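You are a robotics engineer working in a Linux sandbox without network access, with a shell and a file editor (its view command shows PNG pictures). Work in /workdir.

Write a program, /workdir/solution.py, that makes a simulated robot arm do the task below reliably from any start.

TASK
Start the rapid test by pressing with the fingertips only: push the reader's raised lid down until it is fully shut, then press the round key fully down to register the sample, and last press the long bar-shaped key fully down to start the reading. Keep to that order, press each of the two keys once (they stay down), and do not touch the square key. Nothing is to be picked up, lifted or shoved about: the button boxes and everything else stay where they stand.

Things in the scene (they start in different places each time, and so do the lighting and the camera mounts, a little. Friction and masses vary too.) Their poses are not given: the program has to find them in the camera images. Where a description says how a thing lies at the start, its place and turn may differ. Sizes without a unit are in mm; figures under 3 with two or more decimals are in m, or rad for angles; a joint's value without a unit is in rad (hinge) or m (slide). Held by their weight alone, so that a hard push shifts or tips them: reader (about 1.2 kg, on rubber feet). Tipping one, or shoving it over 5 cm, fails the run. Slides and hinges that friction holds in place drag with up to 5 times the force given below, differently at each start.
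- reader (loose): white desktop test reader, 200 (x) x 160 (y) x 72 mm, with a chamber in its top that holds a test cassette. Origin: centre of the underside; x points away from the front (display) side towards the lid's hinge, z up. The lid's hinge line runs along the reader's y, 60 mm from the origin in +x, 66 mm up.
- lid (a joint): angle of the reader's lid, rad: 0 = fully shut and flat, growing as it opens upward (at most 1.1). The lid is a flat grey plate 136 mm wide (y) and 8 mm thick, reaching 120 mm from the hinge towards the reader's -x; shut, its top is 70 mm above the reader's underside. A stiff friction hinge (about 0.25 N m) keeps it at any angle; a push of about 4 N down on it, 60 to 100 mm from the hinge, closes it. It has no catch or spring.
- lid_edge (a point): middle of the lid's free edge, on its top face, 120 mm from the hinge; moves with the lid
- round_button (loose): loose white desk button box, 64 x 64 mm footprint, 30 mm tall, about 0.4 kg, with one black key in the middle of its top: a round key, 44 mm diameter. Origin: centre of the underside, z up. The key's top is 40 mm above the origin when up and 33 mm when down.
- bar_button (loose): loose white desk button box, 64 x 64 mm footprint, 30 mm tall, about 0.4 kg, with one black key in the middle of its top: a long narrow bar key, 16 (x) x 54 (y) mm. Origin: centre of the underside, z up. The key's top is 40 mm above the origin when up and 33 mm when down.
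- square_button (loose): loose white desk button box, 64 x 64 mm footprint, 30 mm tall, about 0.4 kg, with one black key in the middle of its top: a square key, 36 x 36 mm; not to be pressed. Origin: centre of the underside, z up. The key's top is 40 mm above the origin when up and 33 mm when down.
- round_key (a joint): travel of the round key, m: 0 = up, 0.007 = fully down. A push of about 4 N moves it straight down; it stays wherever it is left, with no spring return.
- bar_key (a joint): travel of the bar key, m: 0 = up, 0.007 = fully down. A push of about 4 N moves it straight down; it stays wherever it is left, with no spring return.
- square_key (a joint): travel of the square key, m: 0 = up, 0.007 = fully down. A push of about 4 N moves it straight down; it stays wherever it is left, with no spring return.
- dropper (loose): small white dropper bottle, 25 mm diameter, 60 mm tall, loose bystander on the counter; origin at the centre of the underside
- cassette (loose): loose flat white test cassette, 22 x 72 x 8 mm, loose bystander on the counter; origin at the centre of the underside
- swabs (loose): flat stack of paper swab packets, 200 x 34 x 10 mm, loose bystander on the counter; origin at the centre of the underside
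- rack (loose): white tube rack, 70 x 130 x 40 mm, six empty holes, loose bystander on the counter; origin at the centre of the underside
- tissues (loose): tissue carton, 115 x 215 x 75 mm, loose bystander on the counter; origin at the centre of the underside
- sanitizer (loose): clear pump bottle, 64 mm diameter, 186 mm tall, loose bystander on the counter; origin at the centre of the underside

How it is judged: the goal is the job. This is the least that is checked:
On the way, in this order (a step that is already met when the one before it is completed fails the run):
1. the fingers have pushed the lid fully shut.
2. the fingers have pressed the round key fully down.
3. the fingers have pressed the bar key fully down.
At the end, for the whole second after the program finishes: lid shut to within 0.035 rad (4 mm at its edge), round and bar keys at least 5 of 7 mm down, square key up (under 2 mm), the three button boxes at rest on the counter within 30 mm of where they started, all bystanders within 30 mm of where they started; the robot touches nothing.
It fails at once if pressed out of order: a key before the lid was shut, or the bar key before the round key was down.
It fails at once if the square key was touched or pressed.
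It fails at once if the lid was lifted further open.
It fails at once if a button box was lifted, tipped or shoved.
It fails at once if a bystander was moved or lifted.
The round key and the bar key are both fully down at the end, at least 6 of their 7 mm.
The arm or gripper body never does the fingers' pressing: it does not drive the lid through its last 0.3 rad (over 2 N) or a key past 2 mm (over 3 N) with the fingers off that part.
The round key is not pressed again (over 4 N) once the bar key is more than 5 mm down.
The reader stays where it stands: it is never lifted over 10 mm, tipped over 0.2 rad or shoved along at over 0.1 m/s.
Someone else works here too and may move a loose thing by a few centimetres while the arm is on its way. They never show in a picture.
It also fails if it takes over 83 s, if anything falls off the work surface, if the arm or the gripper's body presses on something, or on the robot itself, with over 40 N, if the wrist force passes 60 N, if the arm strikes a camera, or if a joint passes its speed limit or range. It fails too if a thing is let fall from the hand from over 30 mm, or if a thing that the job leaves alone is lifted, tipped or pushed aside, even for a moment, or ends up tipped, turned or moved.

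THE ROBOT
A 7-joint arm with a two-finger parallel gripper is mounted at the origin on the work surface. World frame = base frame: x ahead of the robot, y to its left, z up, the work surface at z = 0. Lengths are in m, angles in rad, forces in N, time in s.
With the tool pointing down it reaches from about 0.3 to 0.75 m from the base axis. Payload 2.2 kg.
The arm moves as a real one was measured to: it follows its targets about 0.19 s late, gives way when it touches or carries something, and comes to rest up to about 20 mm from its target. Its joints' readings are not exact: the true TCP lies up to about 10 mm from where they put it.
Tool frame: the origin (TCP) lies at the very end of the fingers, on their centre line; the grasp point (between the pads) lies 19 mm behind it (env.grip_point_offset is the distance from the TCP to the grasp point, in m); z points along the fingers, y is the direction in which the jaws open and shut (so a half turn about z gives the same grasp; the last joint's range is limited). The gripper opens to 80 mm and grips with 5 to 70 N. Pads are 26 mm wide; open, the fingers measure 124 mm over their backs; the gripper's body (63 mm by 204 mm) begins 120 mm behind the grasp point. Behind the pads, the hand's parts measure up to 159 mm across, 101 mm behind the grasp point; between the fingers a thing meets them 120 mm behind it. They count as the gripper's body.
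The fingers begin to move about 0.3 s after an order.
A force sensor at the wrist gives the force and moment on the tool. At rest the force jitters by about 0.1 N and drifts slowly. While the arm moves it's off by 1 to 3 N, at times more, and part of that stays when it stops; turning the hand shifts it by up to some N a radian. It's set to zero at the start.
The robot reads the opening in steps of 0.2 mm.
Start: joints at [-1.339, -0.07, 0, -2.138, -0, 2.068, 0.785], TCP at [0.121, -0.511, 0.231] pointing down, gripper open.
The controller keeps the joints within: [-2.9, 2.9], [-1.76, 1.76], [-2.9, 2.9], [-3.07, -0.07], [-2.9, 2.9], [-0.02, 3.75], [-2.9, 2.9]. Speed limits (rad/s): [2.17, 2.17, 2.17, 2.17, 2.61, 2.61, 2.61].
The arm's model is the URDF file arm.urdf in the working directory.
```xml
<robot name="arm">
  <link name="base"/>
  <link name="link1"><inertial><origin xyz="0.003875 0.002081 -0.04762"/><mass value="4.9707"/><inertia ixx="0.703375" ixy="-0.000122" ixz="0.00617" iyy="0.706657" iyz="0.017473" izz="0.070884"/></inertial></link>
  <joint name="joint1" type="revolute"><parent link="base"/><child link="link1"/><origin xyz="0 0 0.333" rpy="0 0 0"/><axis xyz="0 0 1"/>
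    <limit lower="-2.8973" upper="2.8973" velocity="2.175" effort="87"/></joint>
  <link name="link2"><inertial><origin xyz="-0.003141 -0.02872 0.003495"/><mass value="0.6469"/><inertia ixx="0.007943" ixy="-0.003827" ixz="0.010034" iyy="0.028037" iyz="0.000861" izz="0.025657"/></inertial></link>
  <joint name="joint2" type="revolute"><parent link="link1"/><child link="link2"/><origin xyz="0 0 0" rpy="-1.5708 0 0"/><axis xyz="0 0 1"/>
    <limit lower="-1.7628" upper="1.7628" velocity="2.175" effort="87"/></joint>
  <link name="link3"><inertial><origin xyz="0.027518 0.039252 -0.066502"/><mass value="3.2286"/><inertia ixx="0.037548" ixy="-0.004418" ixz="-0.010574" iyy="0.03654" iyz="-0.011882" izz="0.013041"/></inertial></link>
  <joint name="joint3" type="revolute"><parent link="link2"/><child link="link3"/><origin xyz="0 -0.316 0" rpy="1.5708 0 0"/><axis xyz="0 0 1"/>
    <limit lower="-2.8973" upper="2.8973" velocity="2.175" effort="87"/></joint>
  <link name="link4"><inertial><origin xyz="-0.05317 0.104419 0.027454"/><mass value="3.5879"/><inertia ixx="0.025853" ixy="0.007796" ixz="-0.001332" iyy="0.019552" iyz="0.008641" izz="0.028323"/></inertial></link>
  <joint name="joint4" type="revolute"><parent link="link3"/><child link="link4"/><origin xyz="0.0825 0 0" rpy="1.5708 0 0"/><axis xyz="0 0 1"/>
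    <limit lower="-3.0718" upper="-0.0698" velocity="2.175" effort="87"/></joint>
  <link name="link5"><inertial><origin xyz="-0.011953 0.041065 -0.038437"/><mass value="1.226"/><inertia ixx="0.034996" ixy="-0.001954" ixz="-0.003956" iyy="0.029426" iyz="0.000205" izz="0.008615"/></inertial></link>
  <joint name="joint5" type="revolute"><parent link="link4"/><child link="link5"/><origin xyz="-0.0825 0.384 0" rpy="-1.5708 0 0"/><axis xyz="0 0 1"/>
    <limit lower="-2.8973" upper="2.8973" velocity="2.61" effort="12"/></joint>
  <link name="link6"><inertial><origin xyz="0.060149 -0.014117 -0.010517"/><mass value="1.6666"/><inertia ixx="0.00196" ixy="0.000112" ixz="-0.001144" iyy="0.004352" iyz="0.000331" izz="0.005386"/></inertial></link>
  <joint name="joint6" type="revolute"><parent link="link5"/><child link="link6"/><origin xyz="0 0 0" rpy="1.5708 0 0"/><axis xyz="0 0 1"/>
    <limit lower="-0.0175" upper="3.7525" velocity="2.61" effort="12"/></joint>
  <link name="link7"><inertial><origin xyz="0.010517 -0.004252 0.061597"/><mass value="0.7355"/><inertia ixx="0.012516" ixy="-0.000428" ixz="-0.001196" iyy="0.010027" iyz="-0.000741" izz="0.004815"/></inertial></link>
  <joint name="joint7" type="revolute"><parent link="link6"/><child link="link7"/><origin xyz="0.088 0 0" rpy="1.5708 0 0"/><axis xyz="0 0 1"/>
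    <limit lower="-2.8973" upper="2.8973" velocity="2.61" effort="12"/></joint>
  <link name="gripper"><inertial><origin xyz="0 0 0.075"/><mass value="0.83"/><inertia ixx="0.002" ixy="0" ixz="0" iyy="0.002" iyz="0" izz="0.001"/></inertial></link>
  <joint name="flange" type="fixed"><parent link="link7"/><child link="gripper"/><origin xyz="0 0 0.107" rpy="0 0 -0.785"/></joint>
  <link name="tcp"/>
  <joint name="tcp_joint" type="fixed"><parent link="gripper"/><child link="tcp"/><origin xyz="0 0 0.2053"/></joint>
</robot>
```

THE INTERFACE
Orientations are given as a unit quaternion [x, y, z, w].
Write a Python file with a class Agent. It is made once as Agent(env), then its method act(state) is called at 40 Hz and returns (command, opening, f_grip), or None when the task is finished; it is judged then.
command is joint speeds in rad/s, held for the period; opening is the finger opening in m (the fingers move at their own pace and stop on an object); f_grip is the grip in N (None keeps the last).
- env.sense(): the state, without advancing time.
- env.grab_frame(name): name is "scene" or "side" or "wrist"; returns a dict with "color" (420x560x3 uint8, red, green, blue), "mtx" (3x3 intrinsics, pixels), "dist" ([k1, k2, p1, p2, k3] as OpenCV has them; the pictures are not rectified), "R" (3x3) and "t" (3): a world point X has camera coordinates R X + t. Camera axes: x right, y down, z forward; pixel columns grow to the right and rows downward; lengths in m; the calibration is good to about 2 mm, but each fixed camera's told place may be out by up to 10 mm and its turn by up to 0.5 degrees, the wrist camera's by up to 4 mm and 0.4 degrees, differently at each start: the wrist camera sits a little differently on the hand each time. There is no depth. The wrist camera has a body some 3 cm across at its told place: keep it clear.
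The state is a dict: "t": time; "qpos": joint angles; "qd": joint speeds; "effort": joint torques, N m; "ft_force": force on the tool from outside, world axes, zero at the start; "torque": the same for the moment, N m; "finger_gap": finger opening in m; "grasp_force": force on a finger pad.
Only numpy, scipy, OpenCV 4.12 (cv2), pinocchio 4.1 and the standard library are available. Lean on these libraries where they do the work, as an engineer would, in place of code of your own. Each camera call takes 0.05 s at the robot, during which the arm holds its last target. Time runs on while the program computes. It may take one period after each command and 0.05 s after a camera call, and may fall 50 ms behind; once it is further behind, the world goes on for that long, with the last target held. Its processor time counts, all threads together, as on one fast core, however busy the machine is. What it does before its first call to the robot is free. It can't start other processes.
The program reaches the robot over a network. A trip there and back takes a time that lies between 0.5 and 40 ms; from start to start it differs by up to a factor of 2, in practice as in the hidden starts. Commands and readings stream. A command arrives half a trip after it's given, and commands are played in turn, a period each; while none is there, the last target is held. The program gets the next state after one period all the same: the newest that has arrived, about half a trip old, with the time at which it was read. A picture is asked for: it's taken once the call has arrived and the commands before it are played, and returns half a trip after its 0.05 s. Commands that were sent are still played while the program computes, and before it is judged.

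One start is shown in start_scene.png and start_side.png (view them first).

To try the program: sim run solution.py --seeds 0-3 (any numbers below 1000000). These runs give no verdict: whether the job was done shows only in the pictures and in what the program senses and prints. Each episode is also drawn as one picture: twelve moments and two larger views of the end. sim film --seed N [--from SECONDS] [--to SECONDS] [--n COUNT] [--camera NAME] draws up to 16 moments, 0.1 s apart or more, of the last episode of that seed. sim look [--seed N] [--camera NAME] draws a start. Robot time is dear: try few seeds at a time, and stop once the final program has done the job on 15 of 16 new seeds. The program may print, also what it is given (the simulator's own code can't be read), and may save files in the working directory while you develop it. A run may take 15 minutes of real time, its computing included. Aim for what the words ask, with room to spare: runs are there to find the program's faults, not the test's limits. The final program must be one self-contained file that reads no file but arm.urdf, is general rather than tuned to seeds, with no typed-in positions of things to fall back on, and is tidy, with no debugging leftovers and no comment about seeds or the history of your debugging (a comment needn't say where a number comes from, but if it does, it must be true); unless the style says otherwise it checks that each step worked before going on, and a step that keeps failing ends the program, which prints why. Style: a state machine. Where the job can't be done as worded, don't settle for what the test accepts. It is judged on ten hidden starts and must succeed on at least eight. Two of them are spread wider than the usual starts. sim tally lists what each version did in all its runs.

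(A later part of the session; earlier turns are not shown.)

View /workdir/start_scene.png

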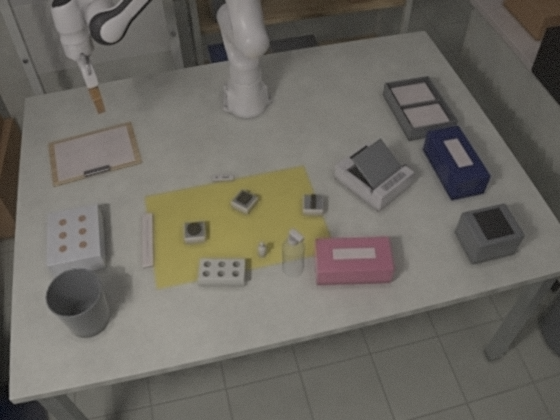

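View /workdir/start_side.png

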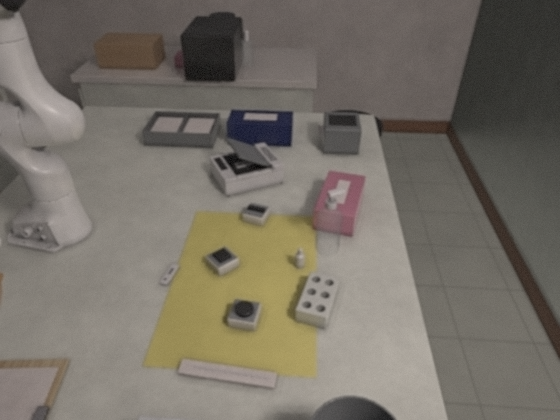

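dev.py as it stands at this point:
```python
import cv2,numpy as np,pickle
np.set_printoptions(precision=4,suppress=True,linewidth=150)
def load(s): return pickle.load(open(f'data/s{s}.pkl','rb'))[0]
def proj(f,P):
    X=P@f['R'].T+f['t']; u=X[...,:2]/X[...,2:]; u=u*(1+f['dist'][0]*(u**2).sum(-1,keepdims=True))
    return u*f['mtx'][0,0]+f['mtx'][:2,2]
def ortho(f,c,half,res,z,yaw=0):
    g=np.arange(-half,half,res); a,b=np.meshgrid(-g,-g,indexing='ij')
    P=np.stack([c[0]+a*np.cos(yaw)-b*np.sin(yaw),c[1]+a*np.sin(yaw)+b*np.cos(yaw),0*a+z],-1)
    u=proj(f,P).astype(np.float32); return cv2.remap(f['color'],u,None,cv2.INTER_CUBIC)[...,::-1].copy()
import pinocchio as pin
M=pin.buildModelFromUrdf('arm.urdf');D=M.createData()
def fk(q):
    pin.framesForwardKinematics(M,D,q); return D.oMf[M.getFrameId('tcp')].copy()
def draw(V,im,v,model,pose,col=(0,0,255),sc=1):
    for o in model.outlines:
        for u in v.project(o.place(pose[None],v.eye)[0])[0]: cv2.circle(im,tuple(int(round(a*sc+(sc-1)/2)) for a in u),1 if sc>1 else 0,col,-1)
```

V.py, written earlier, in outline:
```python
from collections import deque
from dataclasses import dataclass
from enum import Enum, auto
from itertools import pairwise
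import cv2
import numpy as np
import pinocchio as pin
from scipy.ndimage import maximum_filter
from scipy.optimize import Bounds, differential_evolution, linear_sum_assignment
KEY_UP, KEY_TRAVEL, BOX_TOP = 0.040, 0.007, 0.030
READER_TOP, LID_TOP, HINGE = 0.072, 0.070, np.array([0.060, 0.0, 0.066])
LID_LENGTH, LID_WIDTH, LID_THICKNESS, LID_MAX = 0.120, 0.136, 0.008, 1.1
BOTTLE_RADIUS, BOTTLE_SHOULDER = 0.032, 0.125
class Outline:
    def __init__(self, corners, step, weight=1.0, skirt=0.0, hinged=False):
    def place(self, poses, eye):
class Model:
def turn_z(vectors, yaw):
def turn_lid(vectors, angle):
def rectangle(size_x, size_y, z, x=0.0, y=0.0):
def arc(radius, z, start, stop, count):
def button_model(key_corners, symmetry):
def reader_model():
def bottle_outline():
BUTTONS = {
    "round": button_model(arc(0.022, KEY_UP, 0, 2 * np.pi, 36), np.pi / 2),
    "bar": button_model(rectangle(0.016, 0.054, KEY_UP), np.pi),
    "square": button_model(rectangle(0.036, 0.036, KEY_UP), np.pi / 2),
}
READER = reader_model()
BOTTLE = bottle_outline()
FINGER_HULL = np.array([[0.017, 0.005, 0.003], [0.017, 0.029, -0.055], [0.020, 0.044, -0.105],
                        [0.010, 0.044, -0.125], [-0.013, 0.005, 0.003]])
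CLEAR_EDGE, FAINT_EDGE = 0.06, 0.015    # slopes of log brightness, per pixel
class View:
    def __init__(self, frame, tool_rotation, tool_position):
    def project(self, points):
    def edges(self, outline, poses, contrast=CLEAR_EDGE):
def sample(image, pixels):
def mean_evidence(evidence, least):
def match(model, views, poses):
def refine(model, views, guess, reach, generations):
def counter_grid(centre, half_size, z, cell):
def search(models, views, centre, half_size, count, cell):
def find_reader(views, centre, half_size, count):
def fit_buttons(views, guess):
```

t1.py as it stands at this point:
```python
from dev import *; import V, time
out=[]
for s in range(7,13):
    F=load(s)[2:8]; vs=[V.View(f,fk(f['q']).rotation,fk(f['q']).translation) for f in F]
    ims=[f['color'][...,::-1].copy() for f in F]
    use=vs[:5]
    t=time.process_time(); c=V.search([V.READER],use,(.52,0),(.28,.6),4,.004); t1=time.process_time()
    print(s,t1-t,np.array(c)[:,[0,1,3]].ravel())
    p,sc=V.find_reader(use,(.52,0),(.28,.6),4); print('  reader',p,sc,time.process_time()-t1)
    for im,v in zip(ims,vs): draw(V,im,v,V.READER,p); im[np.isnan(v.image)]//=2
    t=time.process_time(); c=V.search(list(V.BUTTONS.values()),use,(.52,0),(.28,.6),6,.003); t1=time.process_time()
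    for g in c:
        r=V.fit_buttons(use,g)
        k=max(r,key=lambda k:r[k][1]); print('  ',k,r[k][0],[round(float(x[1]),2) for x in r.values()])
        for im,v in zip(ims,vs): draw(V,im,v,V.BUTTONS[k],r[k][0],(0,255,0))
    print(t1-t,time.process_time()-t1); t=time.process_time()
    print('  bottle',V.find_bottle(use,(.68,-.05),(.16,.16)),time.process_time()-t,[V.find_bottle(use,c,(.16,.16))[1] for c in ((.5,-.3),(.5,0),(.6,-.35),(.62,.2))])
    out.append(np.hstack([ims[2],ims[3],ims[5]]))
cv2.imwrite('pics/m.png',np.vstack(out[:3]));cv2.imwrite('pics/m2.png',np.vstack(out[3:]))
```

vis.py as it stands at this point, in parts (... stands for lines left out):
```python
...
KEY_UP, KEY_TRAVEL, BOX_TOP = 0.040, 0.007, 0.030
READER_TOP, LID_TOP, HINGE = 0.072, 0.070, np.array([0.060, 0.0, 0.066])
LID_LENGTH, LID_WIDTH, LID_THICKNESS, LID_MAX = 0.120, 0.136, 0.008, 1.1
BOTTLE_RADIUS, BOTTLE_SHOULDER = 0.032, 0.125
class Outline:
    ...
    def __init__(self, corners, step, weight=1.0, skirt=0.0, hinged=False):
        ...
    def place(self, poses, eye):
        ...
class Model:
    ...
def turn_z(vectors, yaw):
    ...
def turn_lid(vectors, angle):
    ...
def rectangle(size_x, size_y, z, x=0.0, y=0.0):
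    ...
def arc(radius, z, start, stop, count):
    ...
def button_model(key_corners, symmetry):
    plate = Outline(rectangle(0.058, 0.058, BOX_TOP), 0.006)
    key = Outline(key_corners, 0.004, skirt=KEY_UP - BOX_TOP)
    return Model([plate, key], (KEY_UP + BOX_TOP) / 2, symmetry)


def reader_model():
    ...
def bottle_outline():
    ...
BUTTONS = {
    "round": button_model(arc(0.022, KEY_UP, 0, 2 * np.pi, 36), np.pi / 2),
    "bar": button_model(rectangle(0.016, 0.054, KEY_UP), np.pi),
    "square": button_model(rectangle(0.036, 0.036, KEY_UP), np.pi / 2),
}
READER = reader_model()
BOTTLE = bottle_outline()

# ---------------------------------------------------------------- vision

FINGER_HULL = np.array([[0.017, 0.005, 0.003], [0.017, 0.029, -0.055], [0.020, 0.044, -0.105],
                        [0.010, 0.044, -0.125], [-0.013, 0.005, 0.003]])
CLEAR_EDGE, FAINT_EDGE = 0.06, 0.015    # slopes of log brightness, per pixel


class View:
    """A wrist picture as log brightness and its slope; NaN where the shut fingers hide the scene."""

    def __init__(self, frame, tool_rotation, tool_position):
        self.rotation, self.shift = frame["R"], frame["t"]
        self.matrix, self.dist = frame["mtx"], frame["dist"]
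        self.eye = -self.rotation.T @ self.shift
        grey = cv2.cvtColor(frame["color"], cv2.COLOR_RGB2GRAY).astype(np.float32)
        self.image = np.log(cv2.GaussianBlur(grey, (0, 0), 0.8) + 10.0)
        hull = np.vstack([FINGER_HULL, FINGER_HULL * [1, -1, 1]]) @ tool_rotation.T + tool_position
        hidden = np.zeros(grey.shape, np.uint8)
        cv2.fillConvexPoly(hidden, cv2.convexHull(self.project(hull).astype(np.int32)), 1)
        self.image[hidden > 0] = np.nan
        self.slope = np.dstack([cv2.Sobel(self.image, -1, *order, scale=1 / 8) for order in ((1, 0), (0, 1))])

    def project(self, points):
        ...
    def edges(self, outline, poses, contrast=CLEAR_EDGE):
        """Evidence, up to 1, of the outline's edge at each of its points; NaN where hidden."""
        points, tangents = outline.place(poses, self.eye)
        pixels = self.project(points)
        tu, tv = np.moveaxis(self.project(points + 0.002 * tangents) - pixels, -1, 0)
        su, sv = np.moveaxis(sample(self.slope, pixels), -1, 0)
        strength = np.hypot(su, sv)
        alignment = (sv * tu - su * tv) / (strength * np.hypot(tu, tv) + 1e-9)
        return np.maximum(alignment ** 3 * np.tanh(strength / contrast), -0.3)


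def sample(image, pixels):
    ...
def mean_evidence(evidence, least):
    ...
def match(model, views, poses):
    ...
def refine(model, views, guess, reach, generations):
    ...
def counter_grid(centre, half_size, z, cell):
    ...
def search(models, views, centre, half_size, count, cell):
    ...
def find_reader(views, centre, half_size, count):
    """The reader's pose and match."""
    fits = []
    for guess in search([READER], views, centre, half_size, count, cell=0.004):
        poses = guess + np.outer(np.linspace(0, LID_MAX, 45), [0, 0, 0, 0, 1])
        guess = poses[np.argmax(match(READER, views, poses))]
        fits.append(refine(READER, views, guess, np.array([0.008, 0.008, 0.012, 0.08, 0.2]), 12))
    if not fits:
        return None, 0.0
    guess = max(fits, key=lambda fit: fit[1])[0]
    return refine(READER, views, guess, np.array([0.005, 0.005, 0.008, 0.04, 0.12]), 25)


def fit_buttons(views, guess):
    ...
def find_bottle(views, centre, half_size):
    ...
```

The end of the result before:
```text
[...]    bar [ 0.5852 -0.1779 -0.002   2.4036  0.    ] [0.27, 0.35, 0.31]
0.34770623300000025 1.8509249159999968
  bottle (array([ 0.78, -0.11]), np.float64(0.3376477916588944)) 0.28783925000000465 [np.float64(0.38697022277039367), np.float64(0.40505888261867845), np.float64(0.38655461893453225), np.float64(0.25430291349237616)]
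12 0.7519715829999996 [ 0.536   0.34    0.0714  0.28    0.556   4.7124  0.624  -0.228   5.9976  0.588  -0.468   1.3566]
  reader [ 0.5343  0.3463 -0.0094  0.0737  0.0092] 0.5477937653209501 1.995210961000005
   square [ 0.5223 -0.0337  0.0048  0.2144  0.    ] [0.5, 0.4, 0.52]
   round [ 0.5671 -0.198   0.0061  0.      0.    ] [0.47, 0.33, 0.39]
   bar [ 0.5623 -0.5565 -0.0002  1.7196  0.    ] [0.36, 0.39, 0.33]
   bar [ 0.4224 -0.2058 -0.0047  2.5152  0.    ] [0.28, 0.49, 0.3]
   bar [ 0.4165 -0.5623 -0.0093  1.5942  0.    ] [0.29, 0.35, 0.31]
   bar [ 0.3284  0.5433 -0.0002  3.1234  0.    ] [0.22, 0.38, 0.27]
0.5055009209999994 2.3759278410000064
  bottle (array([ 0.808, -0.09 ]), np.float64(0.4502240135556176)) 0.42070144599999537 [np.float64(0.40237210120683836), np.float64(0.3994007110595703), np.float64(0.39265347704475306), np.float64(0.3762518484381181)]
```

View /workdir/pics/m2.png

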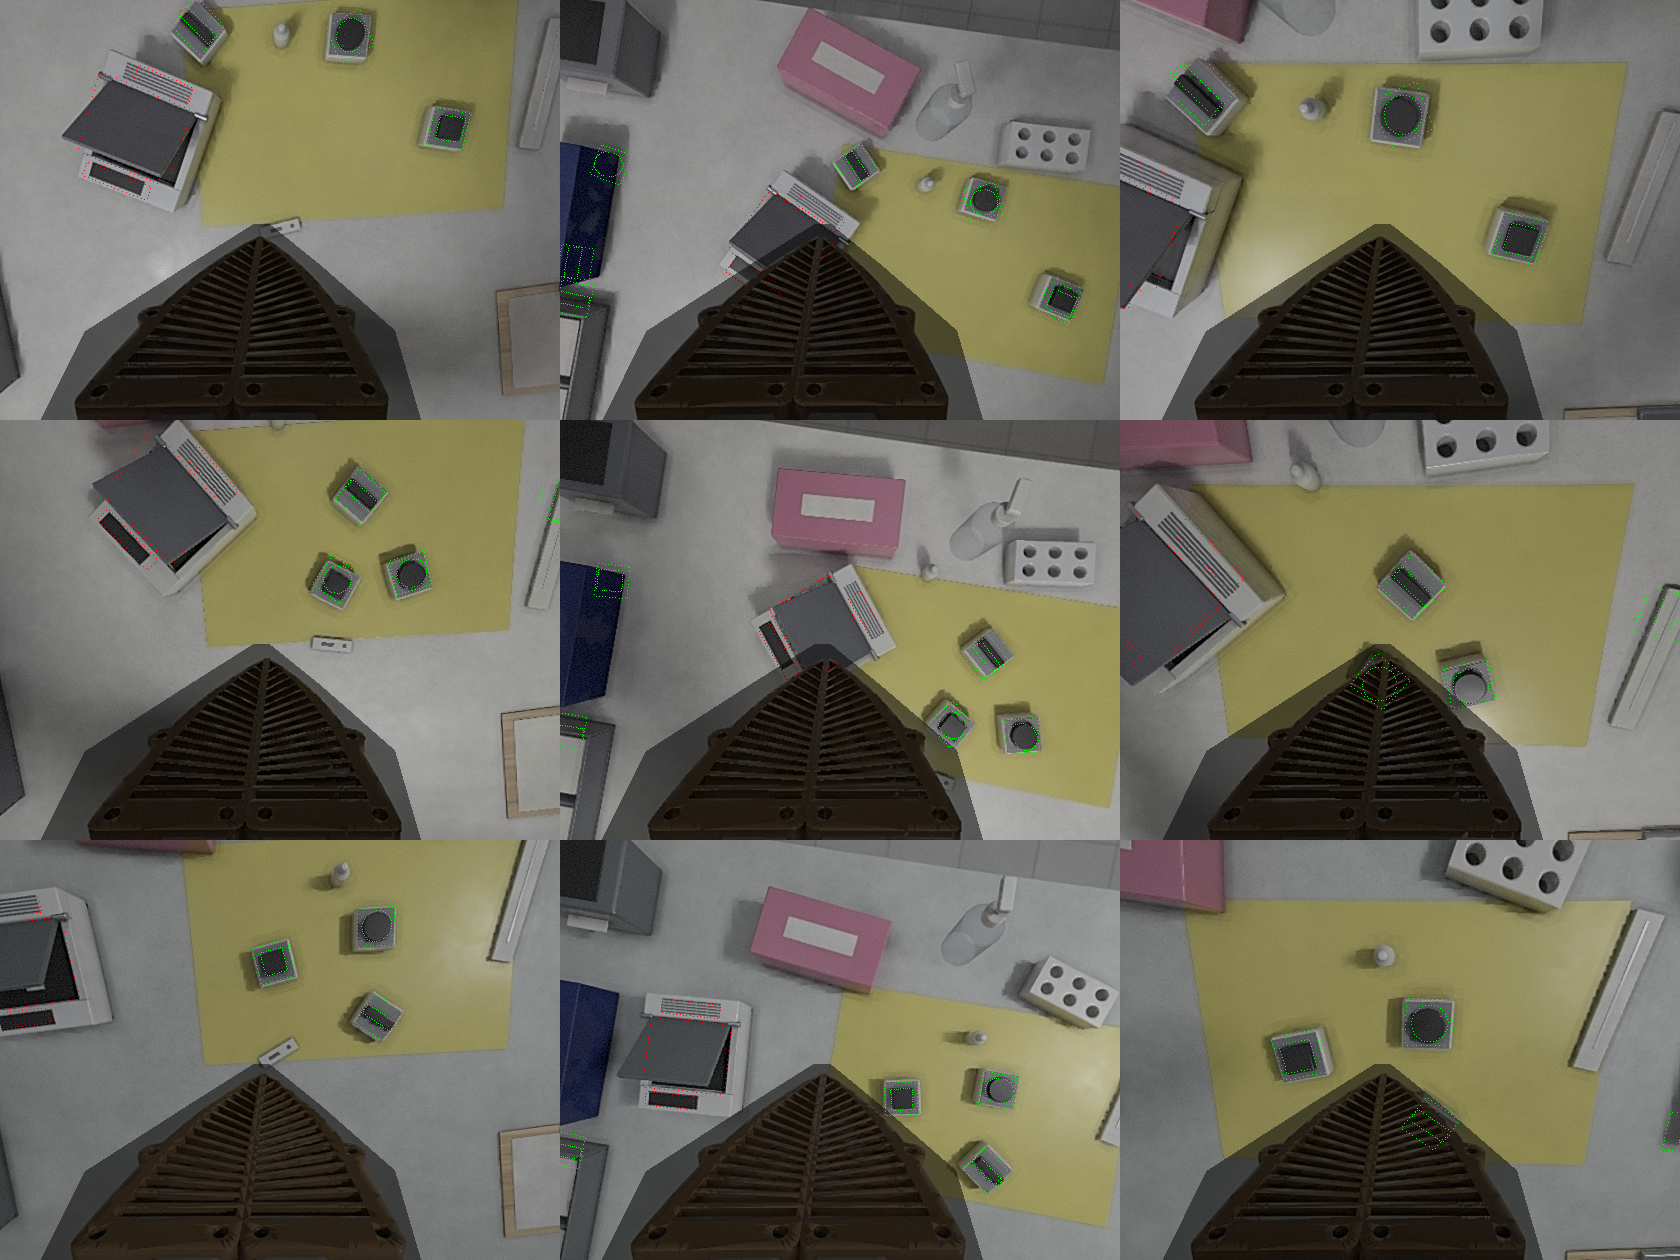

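```bash
cd /workdir; cat > t2.py <<'E'
from dev import *; import V, time
T={7:('round',[0.4929,-0.2172,0,0.102,0]),10:('square',[0.4945,-0.3173,0,1.36,0]),12:('square',[0.5223,-0.0337,0,0.2144,0]),8:('bar',[0.5446,-0.1317,0,1.2757,0]),11:('bar',[0.5852,-0.1779,0,2.4036,0]),9:('square',[0.6342,0.0107,0,0.5803,0])}
ims=[]
for s,(k,g) in T.items():
    F=load(s)[2:8]; vs=[V.View(f,fk(f['q']).rotation,fk(f['q']).translation) for f in F]
    print(s,k); row=[]
    for f,v in zip(F,vs):
        p,sc=V.refine(V.BUTTONS[k],[v],np.array(g,float),np.array([.012,.012,0,.2,0]),40)
        print('  ',((p-g)*1e3).round(1),round(sc,2),[round(float(V.mean_evidence(v.edges(V.Outline(V.rectangle(a,a,.03),.004),p[None]),1)[0]),2) for a in (.054,.056,.058,.06,.062)],V.mean_evidence(v.edges(V.BUTTONS[k].outlines[1],p[None]),1))
        row.append(ortho(f,g[:2],.05,.0004,.03,g[3]))
    ims.append(np.hstack(row))
cv2.imwrite('pics/m.png',np.vstack(ims))
E
python3 t2.py
```

View /workdir/pics/m.png

```text
7 round
   [ -12.     3.1    0.  -199.3    0. ] 0.5 [0.3, 0.25, 0.21, 0.19, 0.18] [0.7711]
   [-11.9  -3.5   0.  195.5   0. ] 0.55 [0.32, 0.31, 0.28, 0.25, 0.19] [0.9333]
   [ -5.6  -0.6   0.  159.5   0. ] 0.59 [0.33, 0.29, 0.25, 0.2, 0.17] [0.919]
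   [  -0.6   -6.3    0.  -199.7    0. ] 0.65 [0.42, 0.35, 0.32, 0.29, 0.25] [0.967]
   [  11.7   -7.4    0.  -200.     0. ] 0.7 [0.49, 0.49, 0.45, 0.39, 0.35] [0.9622]
   [ -8.3   1.3   0.  132.9   0. ] 0.59 [0.32, 0.26, 0.2, 0.14, 0.11] [0.9496]
10 square
   [ -8.3   2.1   0.  -13.2   0. ] 0.64 [0.51, 0.43, 0.37, 0.28, 0.09] [0.8943]
   [-3.2 -1.1  0.  -6.3  0. ] 0.66 [0.7, 0.69, 0.59, 0.2, -0.24] [0.7322]
   [ 1.1 -3.3  0.   0.2  0. ] 0.88 [0.62, 0.79, 0.83, 0.71, 0.45] [0.924]
   [ 5.2 -7.2  0.  -4.4  0. ] 0.81 [0.74, 0.81, 0.79, 0.69, 0.42] [0.81]
   [ -12.    11.     0.  -199.4    0. ] 0.07 [0.18, 0.17, 0.13, 0.1, 0.07] [0.1586]
   [-1.4 -0.9  0.  15.1  0. ] 0.9 [0.47, 0.77, 0.84, 0.68, 0.31] [0.9408]
12 square
   [-11.2   2.2   0.  -16.3   0. ] 0.78 [0.69, 0.73, 0.68, 0.58, 0.38] [0.8719]
   [ -7.1  -2.7   0.  -15.9   0. ] 0.6 [0.78, 0.8, 0.72, 0.48, 0.06] [0.8803]
   [ -1.1  -0.4   0.  -17.8   0. ] 0.78 [0.84, 0.88, 0.83, 0.53, -0.16] [0.71]
   [ 1.8 -2.3  0.  -4.4  0. ] 0.9 [0.82, 0.9, 0.87, 0.72, 0.22] [0.9265]
   [ 10.4  -1.5   0.  -15.8   0. ] 0.64 [0.3, 0.48, 0.62, 0.62, 0.43] [0.6586]
   [ -4.4   0.7   0.  -17.5   0. ] 0.86 [0.74, 0.82, 0.78, 0.44, -0.17] [0.9256]
8 bar
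   [ -8.    1.6   0.  -52.9   0. ] 0.38 [0.17, 0.19, 0.19, 0.17, 0.15] [0.5755]
   [  -1.     2.4    0.  -107.9    0. ] 0.48 [0.32, 0.37, 0.42, 0.4, 0.39] [0.6405]
   [-11.3   3.6   0.   45.6   0. ] 0.73 [0.45, 0.55, 0.56, 0.48, 0.26] [0.9038]
   [-7.9 -0.1  0.  20.6  0. ] 0.78 [0.46, 0.64, 0.65, 0.51, 0.27] [0.8874]
   [ 2.5 -2.3  0.  14.8  0. ] 0.83 [0.32, 0.58, 0.74, 0.78, 0.65] [0.8974]
   [-12.    7.6   0.   -9.1   0. ] 0.59 [0.22, 0.24, 0.33, 0.21, 0.17] [0.8289]
11 bar
   [-12.    5.6   0.    8.7   0. ] 0.73 [0.55, 0.59, 0.53, 0.38, 0.19] [0.9259]
   [-3.9  0.5  0.   0.2  0. ] 0.69 [0.61, 0.61, 0.46, 0.17, -0.05] [0.891]
   [ 2.5 -0.7  0.   9.6  0. ] 0.79 [0.42, 0.58, 0.63, 0.54, 0.28] [0.9267]
   [ 8.6 -4.7  0.   0.7  0. ] 0.83 [0.42, 0.62, 0.71, 0.68, 0.55] [0.9513]
   [  4.    9.3   0.  -61.7   0. ] 0.42 [0.04, 0.1, 0.13, 0.15, 0.16] [0.7988]
   [-0.7  3.7  0.   0.   0. ] 0.79 [0.53, 0.7, 0.69, 0.22, -0.22] [0.8958]
9 square
   [-9.3  4.5  0.  -4.2  0. ] 0.42 [0.48, 0.52, 0.49, 0.37, 0.17] [0.3404]
   [-10.1  -4.2   0.  -20.5   0. ] 0.8 [0.72, 0.78, 0.72, 0.49, 0.1] [0.8521]
   [-3.8 -0.2  0.  -1.3  0. ] 0.77 [0.66, 0.78, 0.74, 0.45, -0.03] [0.7758]
   [ 1.9 -2.7  0.  -9.9  0. ] 0.69 [0.72, 0.72, 0.6, 0.42, 0.09] [0.7651]
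   [11.7  0.8  0.   1.6  0. ] 0.87 [0.65, 0.78, 0.77, 0.65, 0.24] [0.9401]
   [ -8.2   1.2   0.  -15.7   0. ] 0.76 [0.35, 0.67, 0.73, 0.37, -0.04] [0.7808]
```

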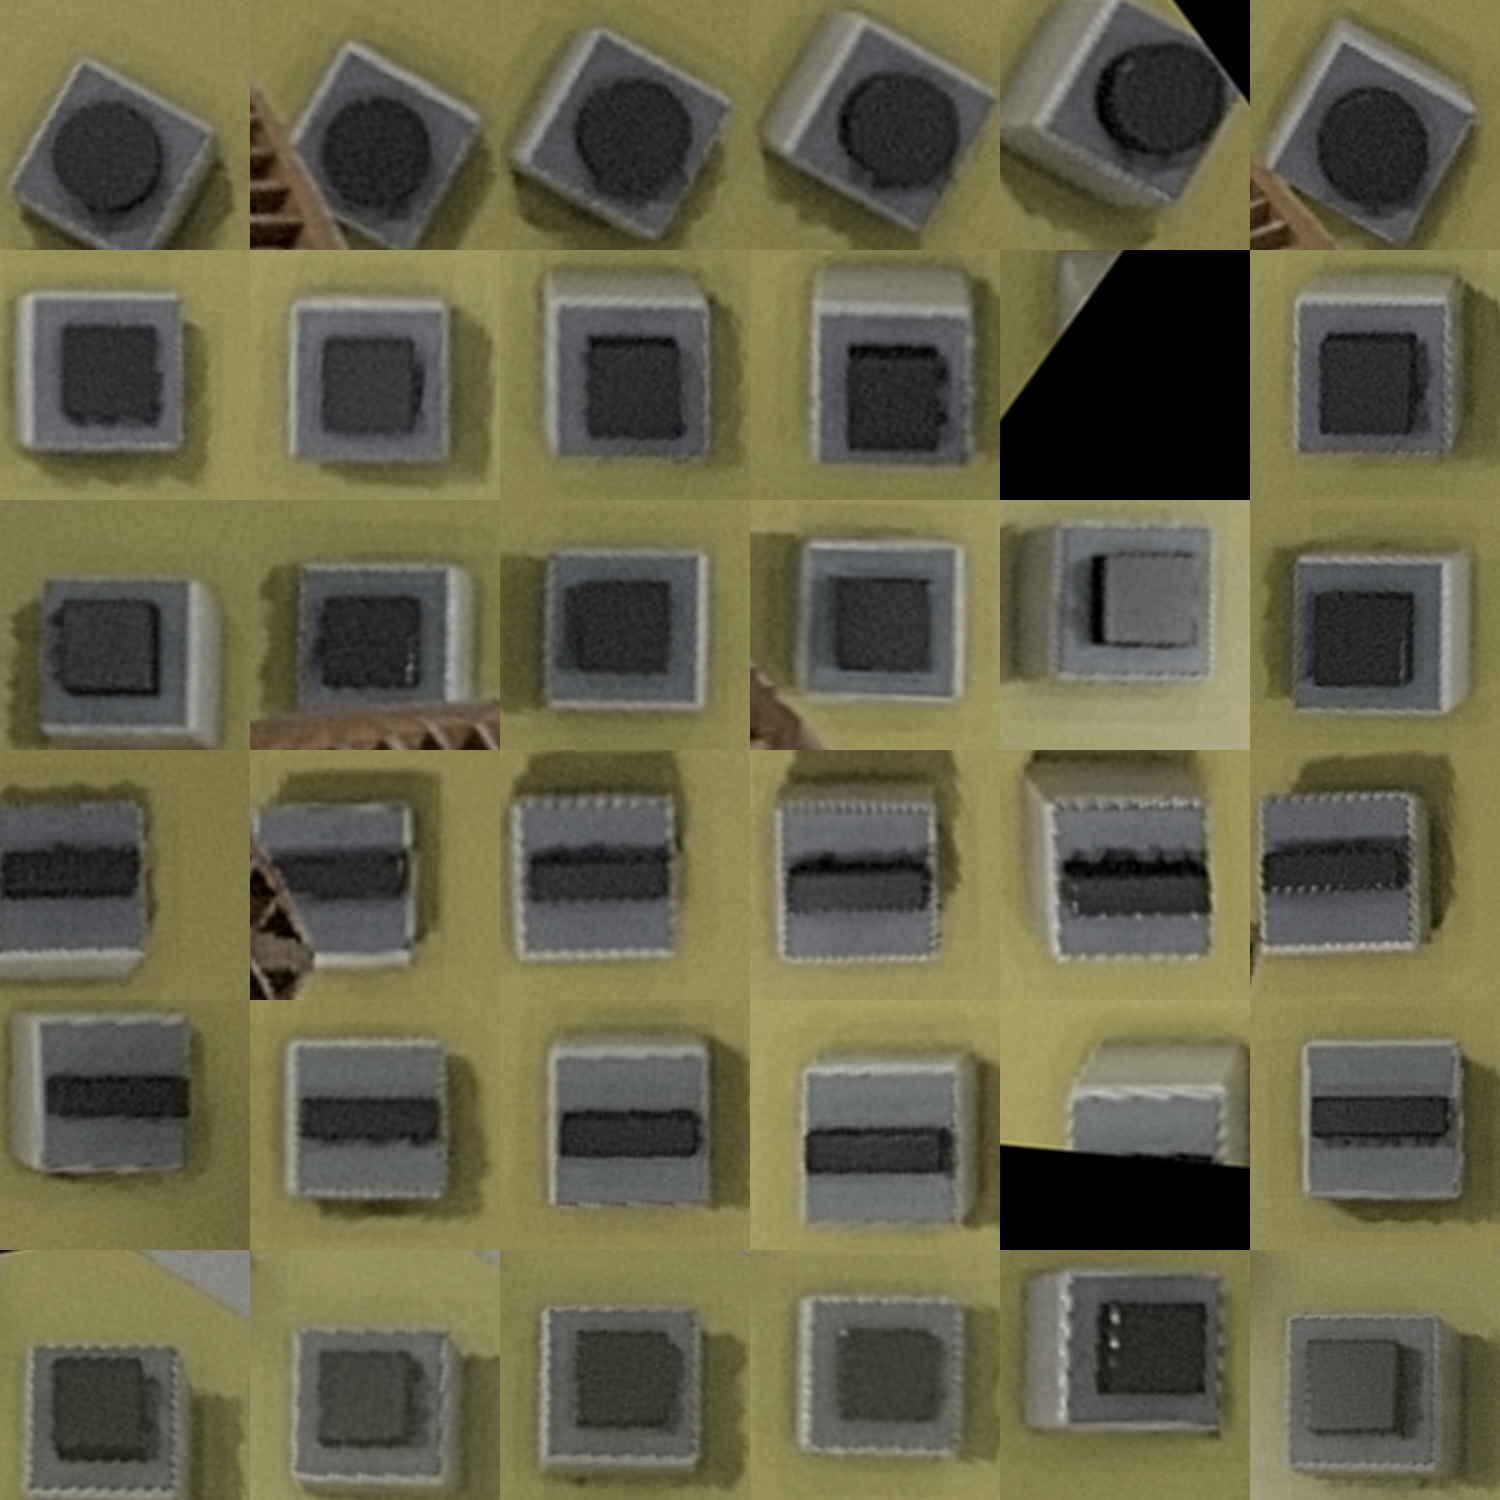

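```bash
cd /workdir; cat > t3.py <<'E'
from dev import *; import V
from scipy.optimize import least_squares
def back(f,T,uv,z,X):
    C=(T*X); r=C.rotation@np.r_[cv2.undistortPoints(np.array([[uv]],float),f['mtx'],f['dist']).ravel(),1]; c=C.translation; return (c+r*(z-c[2])/r[2])[:2]
for s in (1,2,4,5,6,7,8,9,10,11,12):
    F=load(s)[2:8]; obs=[]
    for i,f in enumerate(F):
        T=fk(f['q']); v=V.View(f,T.rotation,T.translation)
        for g in V.search(list(V.BUTTONS.values()),[v],(.55,-.15),(.17,.3),3,.003):
            r=V.fit_buttons([v],g); k=max(r,key=lambda k:r[k][1]); p=r[k][0]
            if r[k][1]>.66: obs.append((i,k,v.project(np.r_[p[:2],p[2]+.033]).astype(float),T.inverse()*pin.SE3(f['R'],f['t']).inverse()))
    def res(x):
        P={}
        for i,k,uv,X in obs: P.setdefault(k,[]).append(back(F[i],fk(F[i]['q']+x[:7]),uv,.033,X*pin.exp6(x[7:])))
        return np.concatenate([(np.array(p)-np.mean(p,0)).ravel() for p in P.values()])
    o=least_squares(lambda x:np.r_[res(x)/.001,x[:7]/.01,x[7:10]/.003,x[10:]/.005],np.zeros(13),loss='soft_l1')
    print(s,len(obs),(np.std(res(np.zeros(13)))*1e3).round(1),(np.std(res(o.x))*1e3).round(1),(o.x*1e3).round(0))
E
OMP_NUM_THREADS=1 python3 t3.py
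```

```text
1 11 47.1 19.6 [   2.    2.   -1. -660.  128. -181. -666.   45.  -26.  163.   -1.   -0.   -4.]
2 10 4.5 0.3 [ 0. -1.  2. -1. 22. -1.  4. -1. -0. -2.  1. -2.  1.]
4 10 4.0 0.2 [ 0. -1.  8. -3. 22. -1.  9. -1.  2. -2.  0.  0.  2.]
5 10 4.3 0.4 [ 0. -1.  2. -2. 20. -1.  6. -1.  3. -1. -3. -1.  1.]
6 13 5.5 0.4 [ 0.  2.  9. -1. 21. -1. 10. -1. -1. -0.  3. -1.  2.]
7 15 6.4 0.3 [ 0.  1.  1. -1. 19.  2. 11. -1. -1. -0.  1. -2.  2.]
8 9 6.3 0.3 [ 0.  1.  1. -2. 22. -2.  4.  0. -1. -0.  1. -2.  1.]
9 13 82.4 78.5 [343.  -5.   8. -47.  28.  15. -10.  -7.   3.  -2.   3.  -3.  -2.]
10 12 40.2 38.1 [  1.  20.   1. -15.   7.   5.  13.  -1.   7.  -1.   0.  -1.   2.]
11 10 6.3 0.3 [-0.  1. -3.  1. 22.  1. 10. -1. -1. -1. -0. -1.  2.]
12 13 30.8 30.1 [-238.   -1.   -8.  -15.    9.    3.   13.   -1.   -0.   -1.    2.   -4.    1.]
```

```bash
cd /workdir; cat > t3.py <<'E'
from dev import *; import V
from scipy.optimize import least_squares
def back(f,T,uv,z,X):
    C=(T*X); r=C.rotation@np.r_[uv,1]; c=C.translation; return (c+r*(z-c[2])/r[2])[:2]
S=(1,2,3,4,5,6,7,8,9,10,11,12); groups=[]
for n,s in enumerate(S):
    F=load(s)[2:8]; G=[]
    for i,f in enumerate(F):
        T=fk(f['q']); v=V.View(f,T.rotation,T.translation)
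        for g in V.search(list(V.BUTTONS.values()),[v],(.55,-.15),(.17,.3),3,.003):
            r=V.fit_buttons([v],g); k=max(r,key=lambda k:r[k][1]); p=r[k][0]
            if r[k][1]>.66:
                uv=cv2.undistortPoints(v.project(np.r_[p[:2],p[2]+.033]).astype(float)[None,None],f['mtx'],f['dist']).ravel()
                o=(n,f,uv,T.inverse()*pin.SE3(f['R'],f['t']).inverse(),p[:2])
                for gg in G:
                    if np.linalg.norm(gg[0][4]-p[:2])<.035: gg.append(o); break
                else: G.append([o])
    groups+=[g for g in G if len(g)>1]
def res(x,mount=1):
    out=[]
    for g in groups:
        p=np.array([back(f,fk(f['q']+x[:7]),uv,.033,X*pin.exp6(mount*x[7+6*n:13+6*n])) for n,f,uv,X,_ in g]); out.append((p-p.mean(0)).ravel())
    return np.concatenate(out)
o=least_squares(lambda x:np.r_[res(x)/.0005,x[:7]/.01,x[7:]/np.tile([.002]*3+[.003]*3,len(S))],np.zeros(7+6*len(S)),loss='soft_l1',max_nfev=30)
print(np.std(res(o.x*0)),np.std(res(o.x)),np.std(res(o.x,0)),np.abs(res(o.x,0)).max()); print(o.x[:7]); print((o.x[7:].reshape(-1,6)*1e3).round(1))
q=load(7)[7]['q']; print((fk(q+o.x[:7]).translation-fk(q).translation)*1e3)
E
OMP_NUM_THREADS=1 python3 t3.py
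```

```text
0.005173547310537062 0.0003231357105535155 0.0009301866264993619 0.004513101858992591
[ 0.      0.0004  0.0049 -0.0021  0.0233 -0.001   0.0061]
[[ 0.4 -1.6 -1.6  1.3  0.7  0.8]
 [-1.3 -0.7 -2.2  0.9 -0.7 -2.2]
 [ 0.6 -0.4  0.7  2.9  1.9  0.4]
 [-1.   2.6 -2.5  0.3  0.5  3.7]
 [-1.5  3.4 -1.2 -3.2  1.7 -2.1]
 [-1.4 -1.6  0.   2.8  1.1  3.2]
 [-0.4 -0.3 -0.6  3.8 -1.5  2.7]
 [ 0.1 -1.  -0.2 -0.9 -2.8 -2.7]
 [-1.5 -0.4 -0.3 -3.1 -2.6 -0.7]
 [ 1.1 -1.  -2.8 -0.   3.7  1. ]
 [-1.5 -1.9 -2.6  0.8 -4.6  0.5]
 [-0.3 -0.6  0.4 -0.6  2.8 -1. ]]
[ 1.1842  8.6542 -1.2293]
```

```bash
cd /workdir; python3 - <<'E'
s=open('vis.py').read()
s=s.replace('''    def __init__(self, frame, tool_rotation, tool_position):
        self.rotation, self.shift = frame["R"], frame["t"]
        self.matrix, self.dist = frame["mtx"], frame["dist"]
        self.eye = -self.rotation.T @ self.shift
''','''    def __init__(self, frame, tool, uncalibrated_tool):
        to_camera = pin.SE3(frame["R"], frame["t"]) * uncalibrated_tool * tool.inverse()
        self.rotation, self.shift = to_camera.rotation, to_camera.translation
        self.eye = -self.rotation.T @ self.shift
        self.matrix, self.dist = frame["mtx"], frame["dist"]
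''').replace("@ tool_rotation.T + tool_position","@ tool.rotation.T + tool.translation").replace("0.058, 0.058","0.057, 0.057")
s=s.replace('''        return np.maximum(alignment ** 3''','''        if outline.hinged:      # the lid is darker than the counter but lighter than the chamber behind it
            alignment = np.abs(alignment)
        return np.maximum(alignment ** 3''')
s=s.replace('''        poses = guess + np.outer(np.linspace(0, LID_MAX, 45), [0, 0, 0, 0, 1])
''','''        poses = guess + [[0, 0, 0, turn, angle] for turn in (0, np.pi) for angle in np.linspace(0, LID_MAX, 45)]
''')
s=s.replace("[0.020, 0.044, -0.105],\n                        [0.010, 0.044, -0.125]","[0.020, 0.040, -0.105],\n                        [0.010, 0.040, -0.125]")
open('vis.py','w').write(s)
E
cat head.py vis.py > V.py; cat >> dev.py <<'E'
OFF=np.array([0,0,0.005,-0.002,0.023,-0.001,0.006])
def view(V,f): return V.View(f,fk(f['q']+OFF),fk(f['q']))
E
sed -i "s/V.View(f,fk(f\['q'\]).rotation,fk(f\['q'\]).translation)/view(V,f)/" t1.py; OMP_NUM_THREADS=1 python3 t1.py
```

View /workdir/pics/m2.png

```text
7 0.9545222109999999 [ 0.584   0.304   6.2118  0.456   0.328   6.2118  0.4     0.564   3.213   0.764  -0.28    2.7846]
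  reader [ 0.5843  0.3049 -0.002   6.2326  0.6248] 0.8417776454693113 2.863476629
   round [ 0.4883 -0.2011  0.0026  1.1571  0.    ] [0.82, 0.47, 0.61]
   square [ 0.6247 -0.069   0.0016  1.4693  0.    ] [0.72, 0.45, 0.79]
   bar [ 0.5006 -0.3443  0.0032  0.2914  0.    ] [0.42, 0.72, 0.38]
   bar [ 0.3399  0.5534  0.0098 -0.0051  0.    ] [0.31, 0.49, 0.32]
   bar [0.6068 0.542  0.0011 3.0774 0.    ] [0.23, 0.38, 0.33]
   bar [ 0.7323 -0.3118  0.004   1.2831  0.    ] [0.18, 0.27, 0.18]
0.5537773549999994 2.9819459670000006
  bottle (array([ 0.756, -0.01 ]), np.float64(0.7007488104013296)) 0.3199082000000004 [np.float64(0.45645172323956584), np.float64(0.4468650817871094), np.float64(0.4352020057472023), np.float64(0.4173246199084866)]
8 0.7211803320000012 [0.476  0.204  6.1404 0.636  0.184  2.9988 0.272  0.592  0.     0.344  0.208  6.069 ]
  reader [ 0.4751  0.2033 -0.0019  6.1573  0.7819] 0.848142485614065 2.5661170639999984
   round [ 0.439  -0.0417  0.0013  0.3888  0.    ] [0.83, 0.48, 0.6]
   bar [ 0.5321 -0.1124  0.0024  1.2848  0.    ] [0.37, 0.74, 0.35]
   square [ 0.5301 -0.2656  0.002   0.0234  0.    ] [0.71, 0.42, 0.71]
   round [0.6019 0.5323 0.0045 1.186  0.    ] [0.36, 0.29, 0.32]
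   bar [ 0.7152 -0.2777  0.0096  0.1579  0.    ] [0.16, 0.32, 0.16]
   round [0.3366 0.547  0.0031 1.3053 0.    ] [0.32, 0.23, 0.31]
0.4880731649999994 2.860991043000002
  bottle (array([ 0.804, -0.03 ]), np.float64(0.7186572052711664)) 0.3449725699999995 [np.float64(0.4834466231496711), np.float64(0.4188317083543347), np.float64(0.47132848438463715), np.float64(0.41840987509869515)]
9 1.038288650000002 [0.604  0.256  0.0714 0.444  0.252  0.0714 0.476  0.26   0.0714 0.768  0.268  3.213 ]
  reader [0.6061 0.2546 0.0006 0.0908 0.7232] 0.7628476069629861 2.859623512999999
   round [ 0.4691 -0.4102 -0.001   0.3978  0.    ] [0.83, 0.47, 0.54]
   square [ 0.631   0.0256 -0.0031  0.579   0.    ] [0.69, 0.46, 0.77]
   bar [ 0.4352 -0.0906 -0.0038  0.6936  0.    ] [0.38, 0.75, 0.34]
   bar [ 0.3173  0.4969 -0.0073  1.6011  0.    ] [0.34, 0.41, 0.36]
   bar [ 0.717  -0.2406  0.0078  0.0805  0.    ] [0.1, 0.3, 0.09]
   bar [ 0.7152 -0.2001  0.0037  0.0672  0.    ] [0.1, 0.27, 0.09]
0.525023731000001 2.7357165740000013
  bottle (array([ 0.772, -0.082]), np.float64(0.7406485537265209)) 0.38911582700000125 [np.float64(0.4155217532453866), np.float64(0.4231756556103801), np.float64(0.4338142131936961), np.float64(0.33776069549192866)]
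10 0.985047220000002 [0.512  0.18   5.8548 0.432  0.584  3.1416 0.268  0.592  0.     0.656  0.112  2.7132]
  reader [ 0.5116  0.1805 -0.0035  5.8465  0.6796] 0.8582225231895166 2.705598768999998
   round [ 0.6457 -0.145  -0.0031  1.4362  0.    ] [0.85, 0.48, 0.61]
   square [ 0.4951 -0.3018 -0.0033  1.3616  0.    ] [0.69, 0.43, 0.75]
   bar [ 0.6668  0.0884 -0.0011  2.3318  0.    ] [0.39, 0.76, 0.36]
   round [ 0.5959  0.5409 -0.0087  1.3547  0.    ] [0.43, 0.4, 0.35]
   round [ 0.5994  0.5655 -0.0011  0.2024  0.    ] [0.38, 0.27, 0.35]
   bar [ 0.3378  0.5206 -0.0119 -0.0287  0.    ] [0.32, 0.41, 0.34]
0.5283142280000028 2.614263633
  bottle (array([ 0.772, -0.038]), np.float64(0.6775970458984375)) 0.26596399099999957 [np.float64(0.4594039397985757), np.float64(0.3821471429640247), np.float64(0.44505445924523757), np.float64(0.39551587712844744)]
11 1.0290659130000037 [ 0.572   0.132   5.355   0.668   0.004   2.2134  0.28    0.568   1.785   0.508  -0.472   4.7124]
  reader [ 0.5731  0.1332 -0.0007  5.3753  0.5221] 0.7190448316961577 2.566070621999998
   round [ 0.4558 -0.2387  0.0028  0.273   0.    ] [0.77, 0.4, 0.53]
   bar [ 0.5855 -0.1613  0.0032  2.3877  0.    ] [0.33, 0.68, 0.3]
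   square [ 0.4479 -0.1179  0.0015  1.0411  0.    ] [0.6, 0.35, 0.66]
   bar [0.5921 0.5294 0.0097 0.0269 0.    ] [0.38, 0.42, 0.39]
   round [0.4081 0.5352 0.0002 0.0201 0.    ] [0.31, 0.31, 0.28]
   bar [0.3442 0.5547 0.0095 0.0047 0.    ] [0.27, 0.41, 0.27]
0.488303676000001 3.0724843899999996
  bottle (array([ 0.78 , -0.098]), np.float64(0.617107225501019)) 0.44273621399999996 [np.float64(0.4402074178059896), np.float64(0.428205755021837), np.float64(0.4285516357421875), np.float64(0.3272262128811438)]
12 0.9972941560000024 [0.536  0.356  0.0714 0.372  0.36   0.0714 0.5    0.384  3.213  0.696  0.372  3.213 ]
  reader [ 0.5348  0.3568  0.0057  3.2225 -0.0251] 0.740903736073488 2.5538253129999973
   square [ 0.52   -0.0186  0.0007  0.2008  0.    ] [0.72, 0.47, 0.78]
   round [ 0.5643 -0.1819  0.0008  1.5499  0.    ] [0.8, 0.45, 0.54]
   bar [ 0.422  -0.1861  0.0009  2.5076  0.    ] [0.38, 0.66, 0.37]
   bar [0.5066 0.5249 0.0035 1.45   0.    ] [0.25, 0.36, 0.27]
   bar [ 0.5676 -0.538  -0.0073  1.6402  0.    ] [0.36, 0.38, 0.32]
   bar [ 0.4237 -0.5367  0.003   1.5708  0.    ] [0.32, 0.35, 0.32]
0.45207251099999723 2.656002913000002
  bottle (array([ 0.808, -0.078]), np.float64(0.7642532874797953)) 0.41830575800000247 [np.float64(0.42179736285142494), np.float64(0.43188450612178464), np.float64(0.39986474829984), np.float64(0.39474442005157473)]
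```

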